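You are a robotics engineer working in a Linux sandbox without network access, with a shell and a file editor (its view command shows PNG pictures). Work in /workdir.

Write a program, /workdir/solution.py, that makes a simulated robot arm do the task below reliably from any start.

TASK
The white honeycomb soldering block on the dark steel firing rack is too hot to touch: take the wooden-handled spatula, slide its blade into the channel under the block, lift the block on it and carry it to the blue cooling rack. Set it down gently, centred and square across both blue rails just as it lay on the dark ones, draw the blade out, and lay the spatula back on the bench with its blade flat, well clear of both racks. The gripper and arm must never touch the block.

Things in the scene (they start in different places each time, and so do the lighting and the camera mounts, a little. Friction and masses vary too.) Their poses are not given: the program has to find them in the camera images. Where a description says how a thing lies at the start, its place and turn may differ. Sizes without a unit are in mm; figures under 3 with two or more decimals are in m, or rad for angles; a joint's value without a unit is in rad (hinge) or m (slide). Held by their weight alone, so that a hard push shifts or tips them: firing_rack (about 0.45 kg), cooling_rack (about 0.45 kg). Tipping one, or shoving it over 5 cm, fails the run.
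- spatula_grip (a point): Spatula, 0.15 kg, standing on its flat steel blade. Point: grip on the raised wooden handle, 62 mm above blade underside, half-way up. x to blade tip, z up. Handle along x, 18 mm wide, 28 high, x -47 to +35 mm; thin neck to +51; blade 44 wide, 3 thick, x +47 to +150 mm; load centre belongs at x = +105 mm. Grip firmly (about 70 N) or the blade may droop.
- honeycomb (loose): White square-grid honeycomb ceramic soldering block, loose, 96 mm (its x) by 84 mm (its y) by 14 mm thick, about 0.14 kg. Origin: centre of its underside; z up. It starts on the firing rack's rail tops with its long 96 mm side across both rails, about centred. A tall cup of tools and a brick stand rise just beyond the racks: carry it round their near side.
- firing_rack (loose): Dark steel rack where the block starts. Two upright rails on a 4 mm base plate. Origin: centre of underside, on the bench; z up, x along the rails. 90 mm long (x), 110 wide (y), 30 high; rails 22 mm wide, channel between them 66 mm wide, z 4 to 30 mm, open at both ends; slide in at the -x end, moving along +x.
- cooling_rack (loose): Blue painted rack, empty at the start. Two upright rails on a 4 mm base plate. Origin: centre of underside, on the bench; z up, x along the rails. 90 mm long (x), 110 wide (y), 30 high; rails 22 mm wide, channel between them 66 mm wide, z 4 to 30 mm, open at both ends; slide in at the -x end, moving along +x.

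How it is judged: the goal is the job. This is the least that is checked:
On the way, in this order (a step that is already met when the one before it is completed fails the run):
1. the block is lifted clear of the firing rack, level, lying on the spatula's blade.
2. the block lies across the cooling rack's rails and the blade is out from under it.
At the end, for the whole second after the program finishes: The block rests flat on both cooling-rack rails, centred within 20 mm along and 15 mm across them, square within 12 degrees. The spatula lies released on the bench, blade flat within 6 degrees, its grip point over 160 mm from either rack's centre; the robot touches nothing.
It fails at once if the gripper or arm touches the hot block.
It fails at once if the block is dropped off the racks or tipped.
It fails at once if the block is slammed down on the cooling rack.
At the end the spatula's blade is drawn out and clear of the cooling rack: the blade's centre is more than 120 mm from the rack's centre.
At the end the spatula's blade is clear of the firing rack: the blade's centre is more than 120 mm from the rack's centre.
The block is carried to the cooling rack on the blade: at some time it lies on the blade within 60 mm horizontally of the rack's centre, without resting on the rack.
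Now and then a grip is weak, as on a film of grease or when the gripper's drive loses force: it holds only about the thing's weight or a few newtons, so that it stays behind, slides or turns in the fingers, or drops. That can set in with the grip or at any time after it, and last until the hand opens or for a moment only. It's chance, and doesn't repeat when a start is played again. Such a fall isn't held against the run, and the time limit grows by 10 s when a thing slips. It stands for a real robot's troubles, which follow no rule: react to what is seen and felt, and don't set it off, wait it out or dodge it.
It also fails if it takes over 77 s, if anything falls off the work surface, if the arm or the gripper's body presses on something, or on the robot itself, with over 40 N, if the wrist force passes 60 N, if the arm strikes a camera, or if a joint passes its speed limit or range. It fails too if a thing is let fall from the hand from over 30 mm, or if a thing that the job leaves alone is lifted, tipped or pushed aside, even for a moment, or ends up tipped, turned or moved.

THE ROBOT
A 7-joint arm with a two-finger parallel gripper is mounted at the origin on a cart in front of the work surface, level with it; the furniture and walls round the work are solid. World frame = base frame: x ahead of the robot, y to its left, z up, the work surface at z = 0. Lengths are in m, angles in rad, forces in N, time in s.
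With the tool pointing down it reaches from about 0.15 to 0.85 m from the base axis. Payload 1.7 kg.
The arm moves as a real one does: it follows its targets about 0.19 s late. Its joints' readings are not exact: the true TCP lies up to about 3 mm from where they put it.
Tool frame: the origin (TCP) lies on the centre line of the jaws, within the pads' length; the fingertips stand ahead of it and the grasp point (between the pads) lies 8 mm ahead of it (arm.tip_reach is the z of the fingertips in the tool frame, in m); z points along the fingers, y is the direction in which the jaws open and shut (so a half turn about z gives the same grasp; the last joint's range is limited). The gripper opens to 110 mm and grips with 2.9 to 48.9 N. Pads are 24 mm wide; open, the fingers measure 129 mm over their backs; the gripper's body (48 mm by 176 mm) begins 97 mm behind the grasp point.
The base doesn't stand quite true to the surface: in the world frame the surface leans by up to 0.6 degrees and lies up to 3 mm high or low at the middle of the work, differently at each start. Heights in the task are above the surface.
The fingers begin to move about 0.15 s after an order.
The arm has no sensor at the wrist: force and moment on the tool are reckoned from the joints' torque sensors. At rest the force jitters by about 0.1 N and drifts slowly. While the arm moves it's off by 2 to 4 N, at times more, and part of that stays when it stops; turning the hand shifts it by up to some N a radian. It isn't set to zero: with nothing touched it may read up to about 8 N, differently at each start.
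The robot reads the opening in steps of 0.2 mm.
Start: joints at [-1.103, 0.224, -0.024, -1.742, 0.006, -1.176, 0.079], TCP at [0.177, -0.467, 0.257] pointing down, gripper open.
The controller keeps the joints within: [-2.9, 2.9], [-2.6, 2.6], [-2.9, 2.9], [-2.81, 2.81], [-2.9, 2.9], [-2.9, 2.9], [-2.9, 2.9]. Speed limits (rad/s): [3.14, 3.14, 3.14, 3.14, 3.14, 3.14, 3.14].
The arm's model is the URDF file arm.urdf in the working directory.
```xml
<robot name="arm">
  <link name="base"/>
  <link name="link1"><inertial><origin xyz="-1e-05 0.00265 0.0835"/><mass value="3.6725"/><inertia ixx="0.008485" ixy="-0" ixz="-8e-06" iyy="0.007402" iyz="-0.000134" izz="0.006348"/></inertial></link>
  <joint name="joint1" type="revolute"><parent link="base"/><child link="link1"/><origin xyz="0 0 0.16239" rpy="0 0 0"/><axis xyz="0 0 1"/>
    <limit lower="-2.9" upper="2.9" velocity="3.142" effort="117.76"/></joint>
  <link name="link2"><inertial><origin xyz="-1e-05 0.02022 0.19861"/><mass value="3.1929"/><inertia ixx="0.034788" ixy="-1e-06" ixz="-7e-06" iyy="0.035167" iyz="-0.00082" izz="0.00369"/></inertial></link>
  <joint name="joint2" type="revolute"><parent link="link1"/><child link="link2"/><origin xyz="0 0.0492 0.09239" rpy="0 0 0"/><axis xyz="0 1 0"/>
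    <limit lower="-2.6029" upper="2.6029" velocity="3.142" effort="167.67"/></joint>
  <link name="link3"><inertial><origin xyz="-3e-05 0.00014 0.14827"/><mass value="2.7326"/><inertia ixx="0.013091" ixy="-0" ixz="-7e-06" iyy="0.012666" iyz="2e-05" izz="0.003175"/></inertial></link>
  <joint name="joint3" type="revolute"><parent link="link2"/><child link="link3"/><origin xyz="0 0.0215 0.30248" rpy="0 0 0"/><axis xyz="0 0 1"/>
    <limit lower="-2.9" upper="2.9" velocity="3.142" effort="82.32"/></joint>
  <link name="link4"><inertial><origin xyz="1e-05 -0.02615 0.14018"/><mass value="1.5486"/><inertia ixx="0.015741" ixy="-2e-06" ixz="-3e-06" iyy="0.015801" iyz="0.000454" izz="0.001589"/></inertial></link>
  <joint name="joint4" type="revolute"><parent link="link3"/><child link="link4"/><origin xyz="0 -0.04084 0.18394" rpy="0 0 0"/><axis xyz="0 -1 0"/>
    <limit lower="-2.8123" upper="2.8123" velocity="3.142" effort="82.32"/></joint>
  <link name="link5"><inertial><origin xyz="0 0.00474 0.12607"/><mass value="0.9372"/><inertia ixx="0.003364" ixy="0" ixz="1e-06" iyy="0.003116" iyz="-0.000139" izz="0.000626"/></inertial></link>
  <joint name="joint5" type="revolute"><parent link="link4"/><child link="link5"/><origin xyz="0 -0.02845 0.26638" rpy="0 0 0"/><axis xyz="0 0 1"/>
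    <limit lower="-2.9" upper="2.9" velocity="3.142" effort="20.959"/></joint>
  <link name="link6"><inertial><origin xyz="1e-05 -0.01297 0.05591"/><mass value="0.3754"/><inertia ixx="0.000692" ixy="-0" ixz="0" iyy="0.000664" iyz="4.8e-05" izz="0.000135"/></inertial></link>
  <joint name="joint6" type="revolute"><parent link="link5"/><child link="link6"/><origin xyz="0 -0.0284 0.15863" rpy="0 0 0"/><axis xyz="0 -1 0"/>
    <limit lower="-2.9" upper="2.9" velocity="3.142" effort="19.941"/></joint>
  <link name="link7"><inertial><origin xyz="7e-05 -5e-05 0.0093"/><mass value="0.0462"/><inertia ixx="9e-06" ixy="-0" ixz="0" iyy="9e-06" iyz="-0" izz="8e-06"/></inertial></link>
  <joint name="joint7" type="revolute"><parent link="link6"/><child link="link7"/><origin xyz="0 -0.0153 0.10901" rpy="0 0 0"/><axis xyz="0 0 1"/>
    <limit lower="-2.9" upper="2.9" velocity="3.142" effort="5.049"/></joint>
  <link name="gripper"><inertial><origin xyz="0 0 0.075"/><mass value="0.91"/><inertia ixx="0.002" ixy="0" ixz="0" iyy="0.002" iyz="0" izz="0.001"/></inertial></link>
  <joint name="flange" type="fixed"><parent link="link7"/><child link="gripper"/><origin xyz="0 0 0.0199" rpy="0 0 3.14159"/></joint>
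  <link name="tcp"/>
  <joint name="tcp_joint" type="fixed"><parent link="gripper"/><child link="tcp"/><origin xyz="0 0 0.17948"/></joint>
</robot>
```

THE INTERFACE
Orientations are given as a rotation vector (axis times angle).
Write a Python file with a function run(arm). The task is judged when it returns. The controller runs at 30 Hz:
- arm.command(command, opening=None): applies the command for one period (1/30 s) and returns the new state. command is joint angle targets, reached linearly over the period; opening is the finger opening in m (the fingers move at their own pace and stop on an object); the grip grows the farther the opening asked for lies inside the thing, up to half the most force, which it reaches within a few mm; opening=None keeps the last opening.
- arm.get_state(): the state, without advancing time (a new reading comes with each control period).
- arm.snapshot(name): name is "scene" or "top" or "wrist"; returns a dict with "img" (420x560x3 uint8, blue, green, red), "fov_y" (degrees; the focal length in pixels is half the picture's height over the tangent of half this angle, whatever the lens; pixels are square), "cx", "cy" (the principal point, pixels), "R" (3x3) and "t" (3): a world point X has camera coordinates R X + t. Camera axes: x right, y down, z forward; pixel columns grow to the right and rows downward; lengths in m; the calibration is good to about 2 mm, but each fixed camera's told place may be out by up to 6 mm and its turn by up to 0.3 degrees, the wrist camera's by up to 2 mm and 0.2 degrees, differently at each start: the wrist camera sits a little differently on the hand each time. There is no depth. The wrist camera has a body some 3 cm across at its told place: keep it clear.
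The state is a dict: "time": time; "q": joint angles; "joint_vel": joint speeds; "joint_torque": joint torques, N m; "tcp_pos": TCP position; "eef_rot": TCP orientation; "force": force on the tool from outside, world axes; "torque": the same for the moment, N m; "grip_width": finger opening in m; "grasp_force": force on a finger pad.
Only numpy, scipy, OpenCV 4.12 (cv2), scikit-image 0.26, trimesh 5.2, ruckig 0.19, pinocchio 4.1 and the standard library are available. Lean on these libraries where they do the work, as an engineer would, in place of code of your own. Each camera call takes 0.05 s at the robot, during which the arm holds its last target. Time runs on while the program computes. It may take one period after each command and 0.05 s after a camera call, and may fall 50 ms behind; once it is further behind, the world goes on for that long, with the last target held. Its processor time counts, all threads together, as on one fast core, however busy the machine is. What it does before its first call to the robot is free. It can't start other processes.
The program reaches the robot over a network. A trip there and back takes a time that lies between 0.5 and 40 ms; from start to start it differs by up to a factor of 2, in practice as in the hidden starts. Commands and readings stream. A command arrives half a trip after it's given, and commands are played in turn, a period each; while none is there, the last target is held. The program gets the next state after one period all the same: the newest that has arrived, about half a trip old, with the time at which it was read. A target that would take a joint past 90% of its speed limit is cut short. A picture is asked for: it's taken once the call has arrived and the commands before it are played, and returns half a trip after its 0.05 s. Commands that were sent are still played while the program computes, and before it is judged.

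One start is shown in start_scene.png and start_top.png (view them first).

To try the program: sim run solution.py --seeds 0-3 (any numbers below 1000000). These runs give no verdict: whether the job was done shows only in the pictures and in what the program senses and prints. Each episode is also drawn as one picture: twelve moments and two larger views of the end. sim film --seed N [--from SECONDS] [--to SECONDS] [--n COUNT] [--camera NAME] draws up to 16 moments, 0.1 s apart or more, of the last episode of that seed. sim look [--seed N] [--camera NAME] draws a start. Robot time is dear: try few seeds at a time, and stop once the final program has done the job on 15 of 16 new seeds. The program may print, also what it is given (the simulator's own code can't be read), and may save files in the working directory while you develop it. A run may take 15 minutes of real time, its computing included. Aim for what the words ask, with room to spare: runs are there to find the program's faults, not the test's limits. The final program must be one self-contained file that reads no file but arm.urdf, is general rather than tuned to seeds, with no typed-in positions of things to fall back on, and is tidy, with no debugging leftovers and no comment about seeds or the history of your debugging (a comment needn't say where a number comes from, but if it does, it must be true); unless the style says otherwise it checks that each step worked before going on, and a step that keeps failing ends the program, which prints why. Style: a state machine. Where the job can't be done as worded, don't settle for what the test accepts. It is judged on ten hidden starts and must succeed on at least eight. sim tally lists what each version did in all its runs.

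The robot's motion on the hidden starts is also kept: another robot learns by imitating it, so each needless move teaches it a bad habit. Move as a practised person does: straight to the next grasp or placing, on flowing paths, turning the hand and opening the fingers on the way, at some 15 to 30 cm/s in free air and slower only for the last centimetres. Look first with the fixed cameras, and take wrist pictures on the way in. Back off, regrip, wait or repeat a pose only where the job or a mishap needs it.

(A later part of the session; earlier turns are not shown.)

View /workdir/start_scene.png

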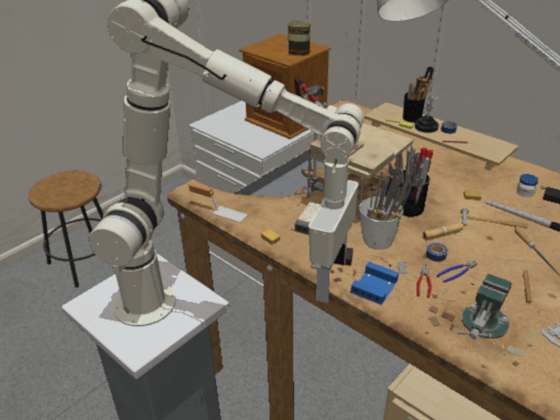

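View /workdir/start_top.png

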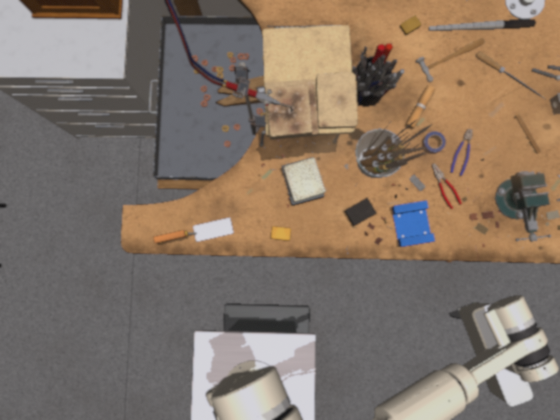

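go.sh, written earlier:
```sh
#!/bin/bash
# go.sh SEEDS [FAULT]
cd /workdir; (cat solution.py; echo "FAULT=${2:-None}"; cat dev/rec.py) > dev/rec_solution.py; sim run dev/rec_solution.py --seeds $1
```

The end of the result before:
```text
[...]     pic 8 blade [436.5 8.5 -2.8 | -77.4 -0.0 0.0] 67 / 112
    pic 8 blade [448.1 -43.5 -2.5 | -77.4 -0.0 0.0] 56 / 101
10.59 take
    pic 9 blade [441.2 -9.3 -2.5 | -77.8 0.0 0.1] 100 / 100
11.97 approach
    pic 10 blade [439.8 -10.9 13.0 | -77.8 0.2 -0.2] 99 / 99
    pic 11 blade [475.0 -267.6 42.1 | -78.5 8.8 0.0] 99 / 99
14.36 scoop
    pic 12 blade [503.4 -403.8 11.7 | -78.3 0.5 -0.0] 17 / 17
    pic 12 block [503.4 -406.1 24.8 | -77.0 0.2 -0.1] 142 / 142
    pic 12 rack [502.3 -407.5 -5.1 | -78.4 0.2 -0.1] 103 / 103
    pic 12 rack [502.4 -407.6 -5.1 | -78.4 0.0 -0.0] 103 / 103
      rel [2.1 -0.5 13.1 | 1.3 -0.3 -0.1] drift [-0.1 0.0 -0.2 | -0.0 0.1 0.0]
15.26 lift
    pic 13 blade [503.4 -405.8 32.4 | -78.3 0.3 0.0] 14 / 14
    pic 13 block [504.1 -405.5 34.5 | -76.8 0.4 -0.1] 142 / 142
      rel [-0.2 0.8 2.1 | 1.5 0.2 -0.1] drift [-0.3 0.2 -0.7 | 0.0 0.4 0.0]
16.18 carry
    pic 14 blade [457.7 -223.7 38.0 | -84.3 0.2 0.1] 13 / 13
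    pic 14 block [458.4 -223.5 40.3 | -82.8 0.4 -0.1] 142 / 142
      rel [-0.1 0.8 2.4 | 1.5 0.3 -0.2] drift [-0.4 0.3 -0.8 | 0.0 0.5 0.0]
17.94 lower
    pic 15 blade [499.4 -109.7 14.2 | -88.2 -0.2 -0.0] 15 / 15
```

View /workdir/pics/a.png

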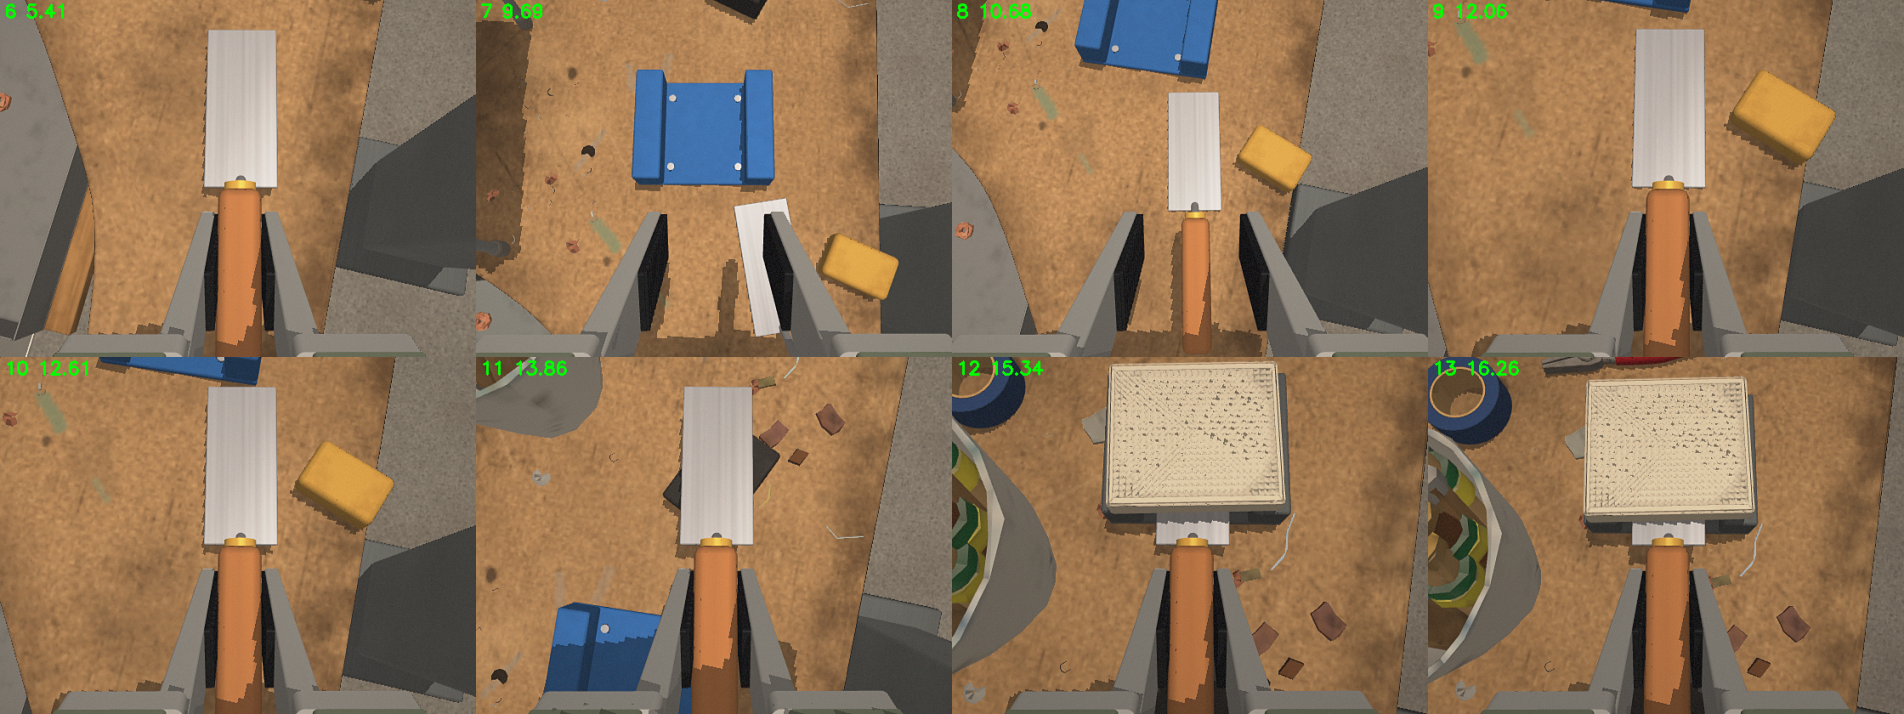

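```bash
cd /workdir; python3 dev/t6.py | grep -E 'bad [1-9]'; python3 - <<'E'
import pickle,glob,os
log,p=pickle.load(open(max(glob.glob('data/r_*.pkl'),key=os.path.getmtime),'rb'))
print([(round(s['time'],2),round(s['grasp_force'],1)) for s in log if 5.9<s['time']<6.6])
E
sim film --seed 10 --from 5.8 --to 8.4 --n 8 --camera wrist; dev/go.sh 3 '("carry",0.8,99,0.0177)' | grep -v printed;  cat $(ls -tr data/r_*.txt | tail -1) | sed -n '/carry/,$p' | head -60;  sim film --seed 3 --from 10 --to 14.5 --n 12 --camera wrist
```

```text
482104804 cool [ 0.1 -0.3  1.  -0. ] q0.99 bad 0  | bloc [ 0.   0.  -0.7  0. ] q0.89 bad 0  | fire [-0.2  0.2 -0. ] q0.94 | spat [-0.2 -0.2  2.7  0. ] q0.99 bad 1 0.97
543565609 cool [ 0.   0.1 -0.  -0. ] q1.00 bad 0  | bloc [ 0.   0.  -0.1 -0. ] q1.00 bad 0  | fire [-0.1  0.2 -0.1] q1.00 | spat [-0.  -0.1  0.9  0. ] q0.98 bad 1 0.64
669923674 bloc [-0.  -0.   0.1  0. ] q0.96 bad 0  | fire [-0.  -0.  -0.1] q0.87 | cool [ 0.   0.  -0.1 -0. ] q0.93 bad 0  | spat [-0.2  0.   0.9  0. ] q0.97 bad 4 0.96
[(5.91, 24.3), (5.94, 24.3), (5.97, 24.3), (6.01, 24.3), (6.04, 24.3), (6.08, 19.0), (6.11, 13.7), (6.14, 13.0), (6.17, 12.9), (6.21, 12.9), (6.24, 12.9), (6.28, 13.0), (6.31, 13.0), (6.34, 13.0), (6.38, 12.9), (6.41, 12.9), (6.44, 12.9), (6.47, 13.1), (6.51, 12.9), (6.54, 12.9), (6.58, 12.9)]
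picture: /workdir/pics/part_0_10.png
seed 3: ran (21.32 s, 0.21 s of it while the program computed)
  peaks (forces smoothed over 0.04 s; joint_speed as a share of its limit): {'wrist_N': 13.09, 'joint_speed': 0.41}
       FAULT at 10.30
    10.6 s, carry: the grip gave way
    Done: the block is on the cooling rack and the spatula is back on the bench.
    data/r_744423851 minq 0.00 {'firing': 'd8 p9.1 m16.1', 'cooling': 'd8 p9.1 m16.1'}
    on firing [-4.0 -1.2 29.9 | -0.7 0.1 0.1] load [18.4 -3.0 2.3 | 1.0 0.0 0.1] on cooling [-1.6 -0.0 30.0 | 0.0 0.0 0.1]
seed 3 drawn, picture: /workdir/pics/film_27_3.png
1 run
9.48 carry
10.63 recover
12.27 survey
    pic 10 block [458.7 -170.9 -2.7 | -81.7 -0.0 0.1] 103 / 103
    pic 10 block [453.6 -135.6 -2.7 | -81.9 -0.0 0.0] 47 / 142
    pic 10 block [458.7 -171.0 -2.7 | -81.7 -0.0 0.1] 103 / 103
    pic 10 block [451.7 -123.3 -2.6 | -81.7 -0.0 0.0] 29 / 121
    pic 10 block [458.7 -171.0 -2.7 | -81.7 -0.0 0.1] 103 / 103
    pic 11 blade [459.3 -152.5 -5.2 | -83.1 -0.0 0.0] 29 / 29
    pic 11 blade [457.6 -139.5 -5.4 | -83.1 -0.0 -0.0] 26 / 30
    pic 11 blade [459.3 -152.5 -5.3 | -83.0 -0.0 0.0] 29 / 29
    pic 11 blade [455.9 -124.7 -5.3 | -83.1 -0.0 -0.0] 27 / 31
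    pic 11 blade [462.5 -184.2 -3.8 | -82.9 0.0 0.0] 0 / 3
12.27 take
    pic 12 blade [459.7 -152.7 -4.6 | -82.8 0.0 -0.0] 28 / 28
12.90 lift
    pic 13 blade [459.9 -151.6 30.5 | -83.0 0.5 0.1] 29 / 29
    pic 13 block [459.2 -170.2 32.6 | -81.9 0.5 0.1] 102 / 102
      rel [18.4 -3.0 2.3 | 1.0 0.0 0.1] drift [-0.5 -0.0 -0.9 | -0.0 0.5 -0.0]
13.95 carry
    pic 14 blade [453.8 -112.3 36.0 | -84.8 0.4 0.1] 28 / 28
    pic 14 block [452.5 -130.8 38.3 | -83.8 0.4 0.2] 102 / 102
      rel [18.3 -3.0 2.4 | 1.0 0.0 0.1] drift [-0.5 -0.1 -1.1 | -0.0 0.5 -0.0]
15.02 lower
    pic 15 blade [523.0 -9.1 13.5 | -89.6 -0.0 0.0] 30 / 31
    pic 15 block [519.8 -27.0 25.5 | -88.5 0.0 0.1] 97 / 97
    pic 15 rack [519.8 -28.6 -4.5 | -88.5 0.0 0.1] 109 / 109
    pic 15 rack [519.8 -28.6 -4.5 | -88.5 0.0 0.0] 109 / 109
      rel [17.9 -3.4 12.0 | 1.1 0.0 0.1] drift [-0.4 -0.0 -1.1 | 0.0 0.5 -0.0]
16.05 withdraw
    pic 16 blade [518.1 59.9 18.5 | -88.7 9.0 0.1] 98 / 99
17.17 put_back
    pic 17 blade [458.5 178.4 41.7 | -79.9 2.0 0.1] 99 / 99
19.33 verify
    pic 18 blade [440.3 193.2 -5.1 | -76.8 0.1 0.1] 100 / 100
    pic 19 block [520.4 -34.5 25.5 | -88.2 0.0 0.1] 140 / 142
    pic 19 rack [521.6 -35.3 -4.6 | -88.4 0.0 0.0] 196 / 196
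19.83 survey
picture: /workdir/pics/part_1_3.png
```

View /workdir/pics/part_1_3.png

View /workdir/pics/part_0_10.png

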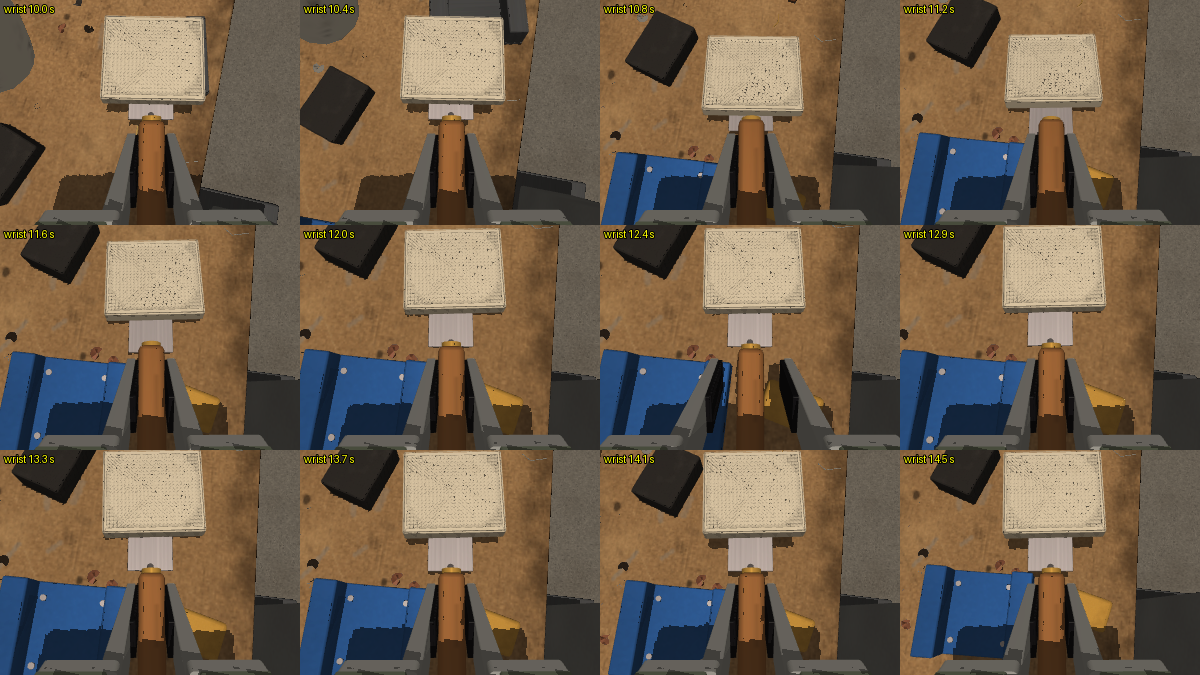

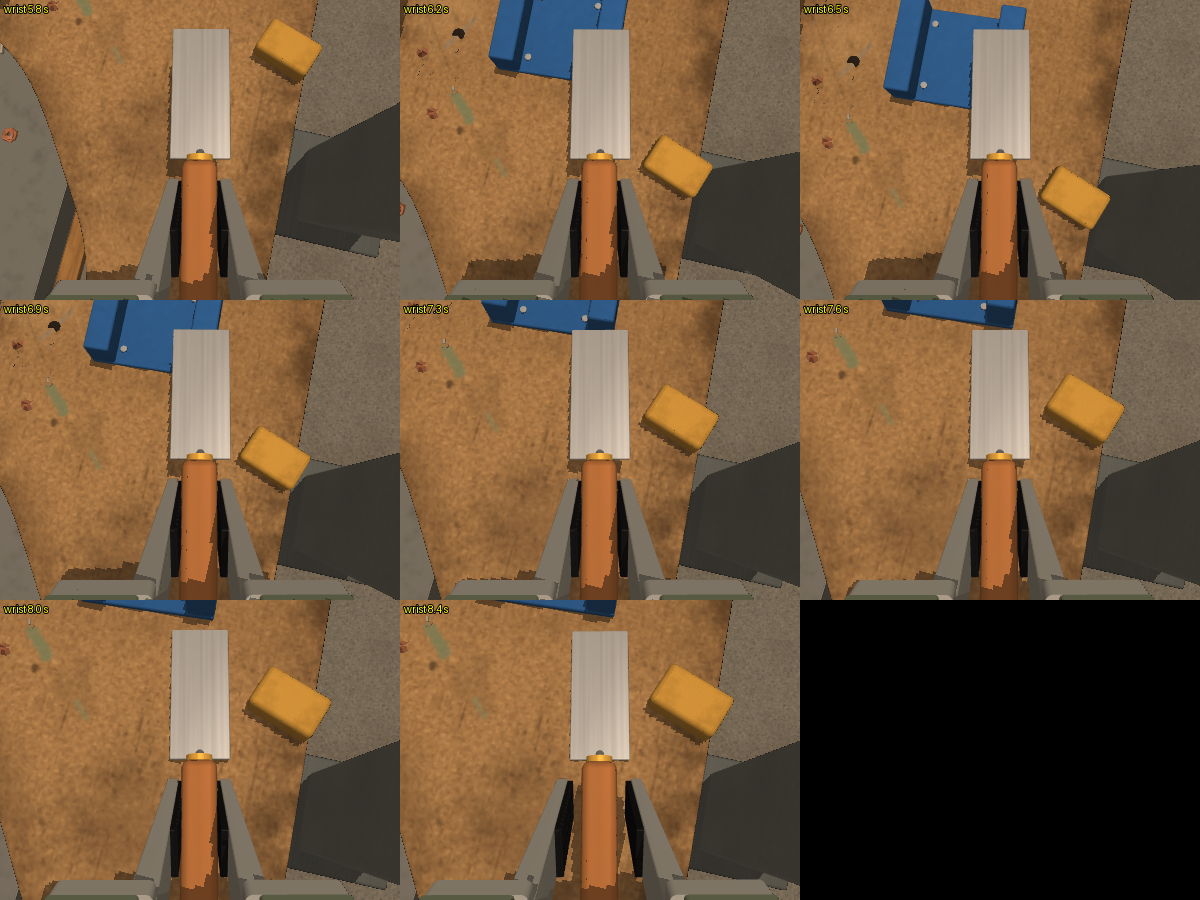

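```bash
cd /workdir; cat > dev/e3_tail.py <<'E'
def carry(self):
    self.holding=False; out=[]
    for o in np.arange(17.2,18.3,0.07):
        self.hand.opening=o*MM; self.wait(lambda:False,.27)
        view,hand=self.wrist_view(); sp=hand@self.held
        f=view.fit_block(sp@self.load,spread(5,5,5,3,3,.5),24)
        d=relative(sp@self.load,f.pose)[2,3]*1e3
        out.append('%.2f:%.1fN:%.1f'%(o,self.hand.state['grasp_force'],d))
        if d<-3: break
    print(' '.join(out))
Job.carry=carry
E
mk(){ sed -e "s/^PINCH = .*/PINCH = GRIP_POINT @ frame(x=$1 * MM)/" -e "s/^GRASP = .*/GRASP = PINCH @ frame(pitch=-$2 * DEG) @ frame(z=$3 * MM)/" solution.py | cat - dev/e3_tail.py > dev/e3.py; echo "== $*"; sim run dev/e3.py --seeds $4 | grep -e 'N:' -e Stopped; }; mk 12 25 2 1-3; mk 15 25 -3 1-2
```

```text
== 12 25 2 1-3
    17.20:24.4N:-0.1 17.27:24.4N:-0.1 17.34:23.7N:-0.1 17.41:21.2N:-0.1 17.48:18.8N:-0.2 17.55:16.3N:-0.2 17.62:13.9N:-0.2 17.69:11.2N:-5.0
    17.20:24.3N:-0.1 17.27:24.3N:-0.1 17.34:24.0N:-0.1 17.41:21.3N:-0.1 17.48:18.7N:-0.1 17.55:16.2N:-0.1 17.62:13.7N:-0.3 17.69:11.2N:-5.3
    17.20:24.3N:-0.1 17.27:24.3N:-0.1 17.34:24.3N:-0.1 17.41:22.4N:-0.2 17.48:18.7N:-0.3 17.55:16.2N:-0.3 17.62:13.7N:-0.3 17.69:11.2N:-1.6 17.76:8.6N:-9.3
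== 15 25 -3 1-2
    17.20:24.3N:0.0 17.27:24.3N:-0.0 17.34:23.3N:-0.0 17.41:21.1N:-0.1 17.48:18.8N:-0.2 17.55:15.5N:-0.6 17.62:13.0N:-1.5 17.69:10.7N:-2.4 17.76:8.3N:-8.9
    17.20:24.4N:-0.1 17.27:24.4N:-0.1 17.34:23.0N:-0.1 17.41:20.5N:-0.1 17.48:18.0N:-0.2 17.55:15.6N:-0.2 17.62:13.2N:-1.8 17.69:10.8N:-8.6
```

```bash
cd /workdir; t(){ echo "=== $*"; dev/go.sh $1 "$2" | grep -v -e printed -e '1 run' ; }; t 10 '("approach",1.0,99,0.01789)'; t 3 '("carry",0.8,99,0.01789)'; t 9 '("approach",0.9,99,0.01789,1)'; t 1 '("lift",0.5,99,0.01789,1)'
```

```text
=== 10 ("approach",1.0,99,0.01789)
seed 10: ran (24.3 s, 0.2 s of it while the program computed)
  peaks (forces smoothed over 0.04 s; joint_speed as a share of its limit): {'wrist_N': 4.45, 'joint_speed': 0.39}
       FAULT at 5.77
    6.1 s, approach: the grip gave way
    Done: the block is on the cooling rack and the spatula is back on the bench.
    data/r_837126810 minq 0.26 {'firing': 'd45 p9.1 m19.1', 'cooling': 'd8 p9.1 m16.1'}
    on firing [-1.2 1.3 29.9 | 1.4 0.2 -0.1] load [-0.1 0.9 2.1 | 1.5 0.2 -0.1] on cooling [0.1 0.1 30.0 | -0.3 0.2 -0.1]
seed 10 drawn, picture: /workdir/pics/film_33_10.png
=== 3 ("carry",0.8,99,0.01789)
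seed 3: ran (18.21 s, 0.2 s of it while the program computed)
  peaks (forces smoothed over 0.04 s; joint_speed as a share of its limit): {'wrist_N': 16.51, 'joint_speed': 0.41}
       FAULT at 10.29
    10.6 s, carry: the grip gave way
    14.0 s, lift: the spatula has shifted in the fingers
    16.7 s, lift: the hand met resistance
    16.8 s, recover: the hand met resistance
    16.8 s, recover: the hand met resistance
    16.8 s, recover: the hand met resistance
    16.9 s, recover: the hand met resistance
    Stopped: the step 'recover' keeps failing.
    data/r_854862032 minq 0.19 {'firing': 'd8 p9.1 m16.1', 'cooling': 'd8 p9.1 m16.1'}
    on firing [-4.1 -1.2 29.9 | -0.7 0.1 0.1] load [-0.2 -1.8 2.9 | -0.6 -0.1 0.0] on cooling None
seed 3 drawn, picture: /workdir/pics/film_34_3.png
=== 9 ("approach",0.9,99,0.01789,1)
seed 9: ran (13.17 s, 0.38 s of it while the program computed)
  peaks (forces smoothed over 0.04 s; joint_speed as a share of its limit): {'wrist_N': 6.86, 'joint_speed': 0.42}
       FAULT at 5.95
    7.2 s, approach: the spatula has shifted in the fingers
    Stopped: cannot make out the cooling where it should be.
    data/r_869851997 minq 0.00 {'firing': 'd25 p13.0 m18.3', 'cooling': 'd14 p9.1 m16.6'}
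    on firing None load None on cooling None
seed 9 drawn, picture: /workdir/pics/film_35_9.png
=== 1 ("lift",0.5,99,0.01789,1)
seed 1: ran (20.71 s, 0.22 s of it while the program computed)
  peaks (forces smoothed over 0.04 s; joint_speed as a share of its limit): {'wrist_N': 4.06, 'joint_speed': 0.41}
       FAULT at 8.45
    8.8 s, lift: the spatula has shifted in the fingers
    Done: the block is on the cooling rack and the spatula is back on the bench.
    data/r_889296019 minq 0.00 {'firing': 'd8 p9.1 m16.1', 'cooling': 'd8 p9.1 m16.1'}
    on firing [-7.1 3.5 30.0 | -0.5 0.1 -0.2] load [0.2 3.6 1.3 | -0.6 0.2 -0.1] on cooling [0.0 -0.5 30.0 | -0.1 0.1 -0.1]
seed 1 drawn, picture: /workdir/pics/film_36_1.png
```

```bash
cd /workdir; sed -n '/carry/,$p' data/r_854862032.txt; sed -n '/approach/,$p' data/r_869851997.txt | head -40; sed -n '/lift/,/carry/p' data/r_889296019.txt; sim film --seed 3 --from 10.3 --to 16.9 --n 16 --camera wrist; sim film --seed 9 --from 6 --to 11 --n 16 --camera wrist
```

View /workdir/pics/part_2_3.png

View /workdir/pics/part_3_9.png

```text
9.47 carry
10.62 recover
12.26 survey
    pic 10 block [455.1 -185.0 -2.7 | -87.4 -0.1 0.0] 59 / 92
    pic 10 block [450.9 -135.9 -1.8 | -83.4 -0.1 0.0] 27 / 142
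    pic 10 block [455.3 -190.7 -2.7 | -87.6 -0.1 0.1] 88 / 88
    pic 10 block [451.6 -110.5 -3.1 | -87.5 -0.1 0.0] 33 / 113
    pic 10 block [455.3 -190.7 -2.7 | -87.6 -0.1 0.1] 88 / 88
    pic 11 blade [459.5 -152.7 -5.3 | -82.9 -0.0 -0.0] 45 / 45
    pic 11 blade [457.8 -139.5 -5.3 | -82.9 -0.0 -0.0] 41 / 45
    pic 11 blade [459.4 -152.5 -5.4 | -82.9 -0.0 -0.0] 45 / 45
    pic 11 blade [455.7 -122.6 -5.2 | -82.8 -0.0 -0.0] 44 / 47
    pic 11 blade [463.6 -184.1 -4.8 | -82.5 -0.0 -0.0] 15 / 19
12.26 take
    pic 12 blade [459.7 -153.3 -4.9 | -82.7 0.1 -0.0] 44 / 44
12.89 lift
    pic 13 blade [459.3 -149.2 26.0 | -82.9 3.1 0.0] 41 / 49
13.97 recover
15.99 survey
    pic 14 block [411.5 -174.9 -3.1 | -88.2 0.0 0.0] 88 / 88
    pic 14 block [411.5 -174.9 -3.1 | -88.2 0.0 0.0] 88 / 88
    pic 14 block [411.5 -174.9 -3.1 | -88.2 -0.0 0.0] 88 / 88
    pic 14 block [410.5 -146.5 -3.0 | -88.0 0.0 -0.0] 44 / 142
    pic 14 block [412.7 -206.5 -3.0 | -87.8 -0.0 -0.0] 25 / 63
    pic 15 blade [415.0 -138.4 -5.8 | -83.2 -0.0 -0.0] 39 / 43
    pic 15 blade [413.2 -123.5 -5.7 | -83.1 -0.0 -0.0] 41 / 45
    pic 15 blade [414.8 -136.2 -5.7 | -83.1 -0.0 -0.0] 45 / 45
    pic 15 blade [411.4 -108.6 -5.9 | -83.0 -0.0 -0.0] 42 / 46
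    pic 15 blade [418.7 -168.2 -5.1 | -82.9 -0.0 -0.0] 15 / 19
15.99 take
    pic 16 blade [414.7 -136.4 -5.3 | -82.9 0.1 -0.0] 44 / 44
16.62 lift
16.74 recover
16.77 recover
16.81 recover
16.84 recover
5.03 approach
    pic 6 blade [430.5 201.5 16.2 | -84.5 0.4 -0.1] 100 / 100
    pic 7 blade [448.5 -168.4 48.3 | -77.2 13.3 0.1] 8 / 100
7.25 recover
9.60 survey
    pic 8 rack [452.2 -138.4 -3.2 | -73.9 -0.0 0.0] 28 / 194
    pic 8 rack [444.9 -103.8 -3.0 | -73.2 0.0 0.0] 10 / 167
    pic 8 rack [456.6 -126.2 -4.1 | -80.2 0.0 0.0] 10 / 194
    pic 8 rack [466.6 -86.2 -4.2 | -73.3 0.0 0.0] 0 / 141
    pic 8 rack [484.0 -141.5 -4.4 | -72.9 -0.0 -0.0] 3 / 194
    pic 8 rack [477.4 -128.1 3.3 | -75.5 0.5 1.5] 9 / 194
    pic 8 rack [470.9 -100.6 -4.2 | -73.3 0.0 0.0] 0 / 154
    pic 8 rack [452.3 -138.4 -2.8 | -73.6 0.3 1.5] 26 / 194
    pic 8 rack [466.6 -86.2 -4.2 | -73.3 0.0 0.0] 0 / 141
    pic 8 rack [483.9 -141.8 -4.7 | -72.8 -0.2 -0.2] 3 / 194
    pic 9 rack [433.9 -124.5 -1.4 | -77.1 -0.0 0.0] 29 / 168
    pic 9 rack [430.5 -109.8 -1.4 | -77.2 -0.0 0.0] 23 / 159
    pic 9 rack [452.0 -129.5 -3.4 | -75.8 -0.0 0.0] 12 / 194
    pic 9 rack [427.2 -95.1 -1.5 | -77.2 -0.0 0.0] 17 / 153
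    pic 9 rack [480.7 -144.6 -4.4 | -73.8 0.0 0.0] 3 / 194
    pic 9 rack [436.4 -123.8 5.3 | -76.9 -0.8 4.0] 30 / 171
    pic 9 rack [433.0 -109.2 5.0 | -76.9 -0.9 3.9] 24 / 163
    pic 9 rack [466.3 -142.5 -3.1 | -70.6 0.9 1.3] 9 / 188
    pic 9 rack [429.5 -93.9 4.6 | -77.1 -0.9 3.9] 17 / 163
    pic 9 rack [484.6 -153.1 -7.5 | -77.3 3.7 -2.4] 9 / 194
7.93 lift
    pic 9 blade [477.7 -334.0 33.0 | -67.7 0.0 0.0] 4 / 13
8.82 recover
10.43 survey
    pic 10 block [478.9 -330.5 26.0 | -68.3 0.0 -0.0] 142 / 142
    pic 10 block [478.9 -330.4 26.0 | -68.3 0.0 -0.0] 142 / 142
    pic 10 block [484.9 -345.7 26.1 | -68.4 0.0 0.0] 55 / 95
    pic 10 block [471.6 -311.8 26.3 | -68.5 -0.0 0.0] 57 / 134
    pic 10 block [489.1 -356.2 26.1 | -68.4 0.0 -0.0] 47 / 86
    pic 10 rack [478.4 -338.3 -4.0 | -67.8 0.0 0.0] 61 / 78
    pic 10 rack [478.4 -338.4 -4.0 | -67.8 0.0 -0.0] 61 / 76
    pic 11 blade [479.5 -337.6 0.8 | -67.2 0.0 -0.0] 13 / 13
    pic 11 blade [473.4 -324.2 0.6 | -67.9 0.0 0.0] 11 / 14
    pic 11 blade [484.1 -352.3 0.1 | -67.8 0.0 0.0] 0 / 0
    pic 11 blade [467.8 -310.3 0.6 | -67.9 0.0 0.0] 11 / 15
    pic 11 blade [489.8 -366.2 0.1 | -67.8 0.0 0.0] 0 / 2
10.43 take
    pic 12 blade [479.9 -338.1 1.5 | -67.0 -0.2 -0.1] 12 / 12
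11.07 scoop
    pic 13 blade [477.2 -333.0 9.3 | -67.6 0.0 0.1] 15 / 15
    pic 13 block [478.9 -330.4 26.1 | -68.4 0.1 -0.2] 141 / 142
    pic 13 rack [478.4 -338.3 -3.9 | -67.9 0.1 -0.2] 70 / 70
    pic 13 rack [478.5 -338.3 -3.9 | -67.8 0.0 0.0] 70 / 70
      rel [-1.8 2.6 16.8 | -0.7 0.1 -0.2] drift [-0.0 0.2 0.0 | 0.0 0.0 0.0]
11.68 lift
    pic 14 blade [475.6 -331.6 32.6 | -67.8 0.1 -0.0] 12 / 13
    pic 14 block [479.0 -330.4 34.0 | -68.4 0.3 -0.1] 142 / 142
      rel [0.2 3.6 1.3 | -0.6 0.2 -0.1] drift [-0.2 0.2 -0.2 | 0.0 0.1 0.0]
12.57 carry
picture: /workdir/pics/part_2_3.png
picture: /workdir/pics/part_3_9.png
```

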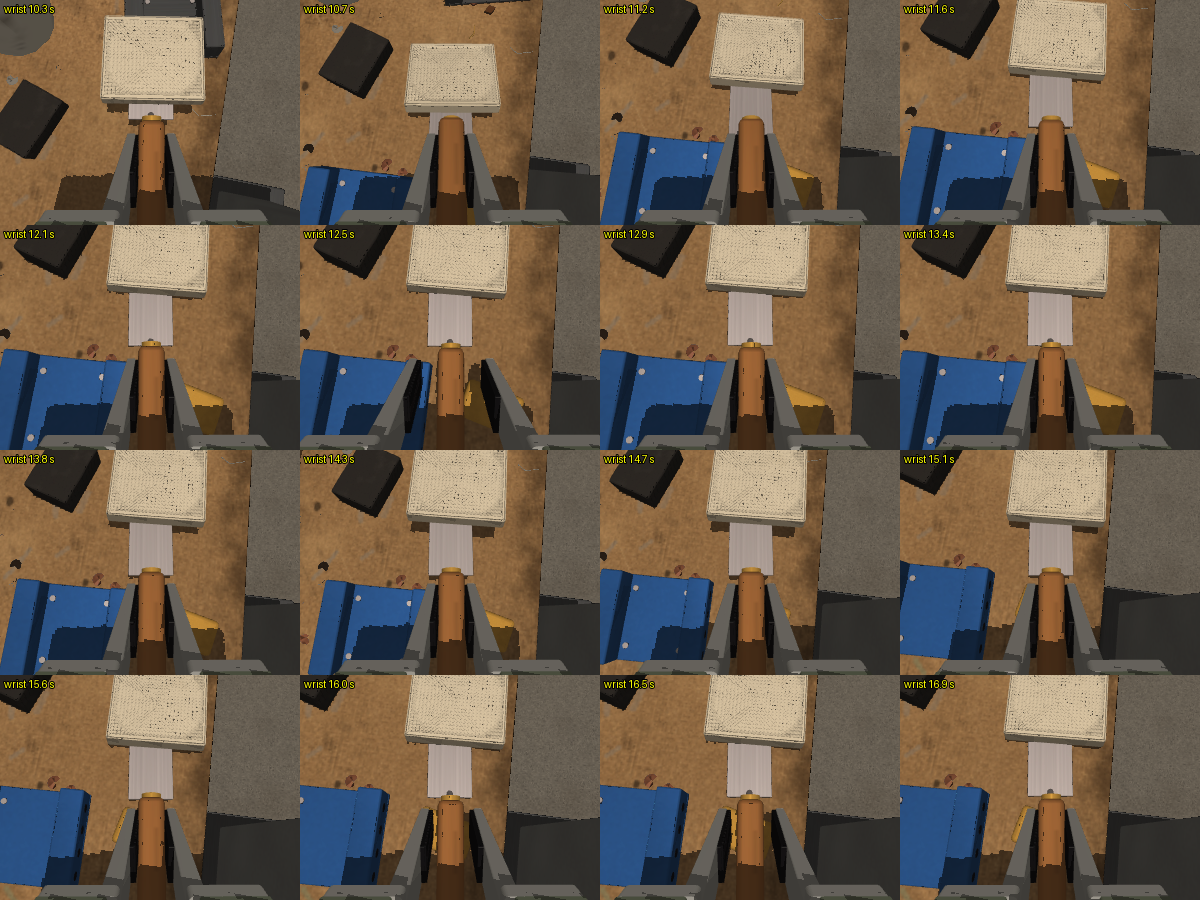

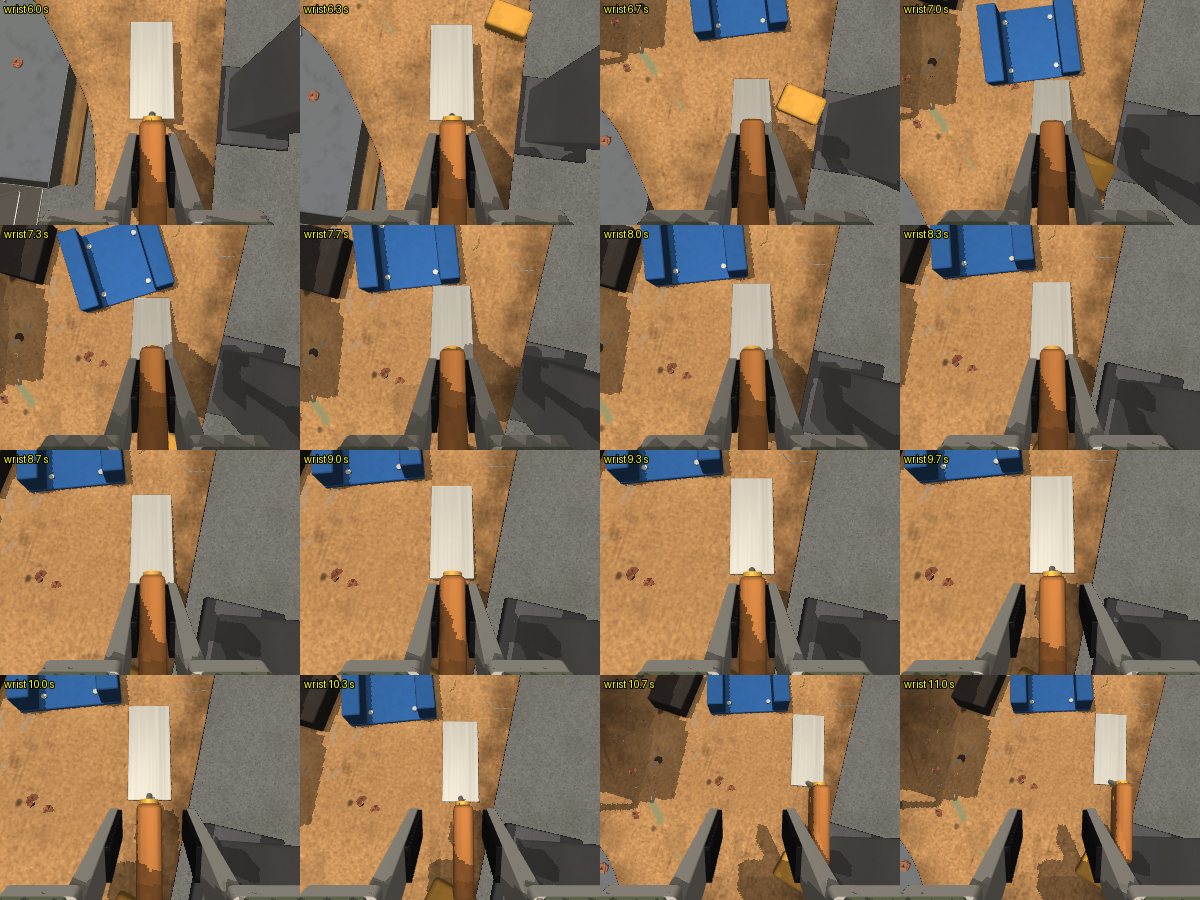

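```bash
cd /workdir; python3 - <<'E'
import pickle,numpy as np
np.set_printoptions(precision=1,suppress=True)
log,p=pickle.load(open('data/r_854862032.pkl','rb'))
for i,s in enumerate(log):
    if (11.7<s['time']<14.2 or s['time']>15.7) and i%2==0: print('%.2f %s'%(s['time'],s['state']),s['tcp_pos']*1e3,s['force'],'f%.1f w%.1f'%(s['grasp_force'],s['grip_width']*1e3),s['op'])
E
```

```text
11.72 recover [446.8 -59.8  71.9] [ 0.  -0.2 -0.5] f4.2 w18.1 0.01789
11.79 recover [446.8 -59.6  69.9] [ 1.  -0.7 -0.3] f4.2 w18.1 0.01789
11.86 recover [446.7 -59.6  67.9] [ 1.3  0.7 -0.9] f4.2 w18.1 0.01789
11.93 recover [446.7 -59.5  66.1] [ 2.2  1.8 -0.8] f4.3 w18.1 0.01789
11.99 recover [446.7 -59.5  64.6] [ 2.4  0.6 -0.4] f4.3 w18.1 0.01789
12.06 recover [446.6 -59.6  63.7] [ 1.2  0.2 -0.1] f4.4 w18.1 0.046
12.12 recover [446.6 -59.7  63.2] [ 1.9  0.6 -0.9] f4.4 w18.1 0.046
12.19 recover [446.6 -59.9  63. ] [ 2.   0.  -0.4] f0.0 w18.6 0.046
12.26 recover [446.5 -60.   62.9] [ 2.1 -0.2 -0.2] f0.0 w25.6 0.046
12.49 take [446.6 -60.   62.9] [ 1.9 -0.1 -0.5] f0.0 w45.6 0.0
12.56 take [446.6 -60.   62.8] [ 1.8  0.  -0.5] f0.0 w45.9 0.0
12.62 take [446.6 -60.   62.7] [ 1.9 -0.2 -0.8] f0.0 w45.9 0.0
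12.69 take [446.6 -60.1  62.4] [ 0.8 -0.6  0. ] f0.0 w42.5 0.0
12.76 take [446.4 -60.1  61.6] [ 1.  -0.6 -0.1] f0.0 w33.5 0.0
12.82 take [446.3 -60.1  60.5] [0.5 0.6 0.9] f0.0 w23.4 0.0
12.89 take [446.8 -60.1  59.8] [-2.1  2.6  9.7] f24.4 w17.9 0.0
13.04 lift [447.8 -60.4  59.7] [-0.9  2.  10.4] f24.4 w17.9 0.0
13.11 lift [447.8 -60.4  59.7] [-1.6  2.6 11.5] f24.4 w17.9 0.0
13.18 lift [447.8 -60.4  59.7] [-1.6  2.7 11.6] f24.4 w17.9 0.0
13.24 lift [447.8 -60.4  59.7] [-1.7  2.7 11.5] f24.4 w17.9 0.0
13.31 lift [447.8 -60.4  59.8] [-1.1  2.8  9.1] f24.4 w17.9 0.0
13.38 lift [447.8 -60.5  59.9] [ 2.8  0.  -0.8] f24.4 w17.9 0.0
13.44 lift [447.2 -60.3  60.8] [ 1.1  0.7 -3.5] f24.4 w17.9 0.0
13.51 lift [446.5 -60.8  63.4] [ 2.1  0.6 -1.2] f24.4 w17.9 0.0
13.57 lift [446.7 -60.8  67.5] [ 2.7 -0.3 -3.5] f24.5 w17.9 0.0
13.64 lift [447.3 -60.2  72. ] [ 3.2  0.4 -2.2] f24.5 w17.9 0.0
13.71 lift [447.6 -60.1  76.8] [ 1.5 -0.5 -4.2] f24.5 w17.9 0.0
13.78 lift [447.7 -60.   81.6] [ 0.4 -0.6 -1.1] f24.5 w17.9 0.0
13.84 lift [447.8 -59.8  86.3] [ 2.3 -0.4 -3.3] f24.5 w17.9 0.0
13.91 lift [447.8 -59.8  90.7] [ 0.4  0.  -3.5] f24.5 w17.9 0.0
13.97 lift [448.  -59.7  94.5] [ 1.7  0.2 -3.8] f24.5 w17.9 0.0
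14.12 recover [447.9 -59.6  99. ] [ 1.1  0.8 -3.7] f24.5 w17.9 0.0
14.19 recover [447.9 -59.5  99.5] [ 1.4  0.9 -2.9] f24.5 w17.9 0.0
15.72 recover [402.9 -45.   64.5] [4.5 0.5 2.9] f24.4 w17.9 0.0
15.79 recover [402.8 -45.   63.7] [4.4 0.5 3.7] f24.5 w17.9 0.046
15.86 recover [402.7 -45.   63.3] [3.9 0.3 3.7] f24.5 w17.9 0.046
15.93 recover [402.7 -45.1  63.1] [ 3.7 -1.   2.1] f0.1 w18.4 0.046
15.99 recover [402.5 -45.1  62.8] [ 3.5 -1.5  1.9] f0.0 w25.5 0.046
16.23 take [402.3 -45.2  62.6] [ 2.9 -1.4  0.8] f0.0 w45.6 0.0
16.29 take [402.3 -45.2  62.6] [ 2.9 -1.4  0.8] f0.0 w45.9 0.0
16.36 take [402.2 -45.2  62.6] [ 2.8 -1.6  0.9] f0.0 w45.9 0.0
16.43 take [402.2 -45.2  62.2] [ 2.2 -1.7  1.3] f0.0 w42.5 0.0
16.49 take [402.2 -44.9  61.4] [ 1.6 -1.3  0.3] f0.0 w33.5 0.0
16.56 take [402.1 -44.7  60.3] [ 1.3 -0.6 -0.8] f0.0 w23.4 0.0
16.62 take [402.5 -44.6  59.5] [-1.7  1.6 10.5] f24.4 w17.9 0.0
16.77 recover [403.1 -44.4  59.3] [-4.   1.2 15.6] f24.3 w17.9 0.046
16.84 recover [403.1 -44.4  59.3] [-3.9  1.1 15.4] f24.3 w17.9 0.046
```

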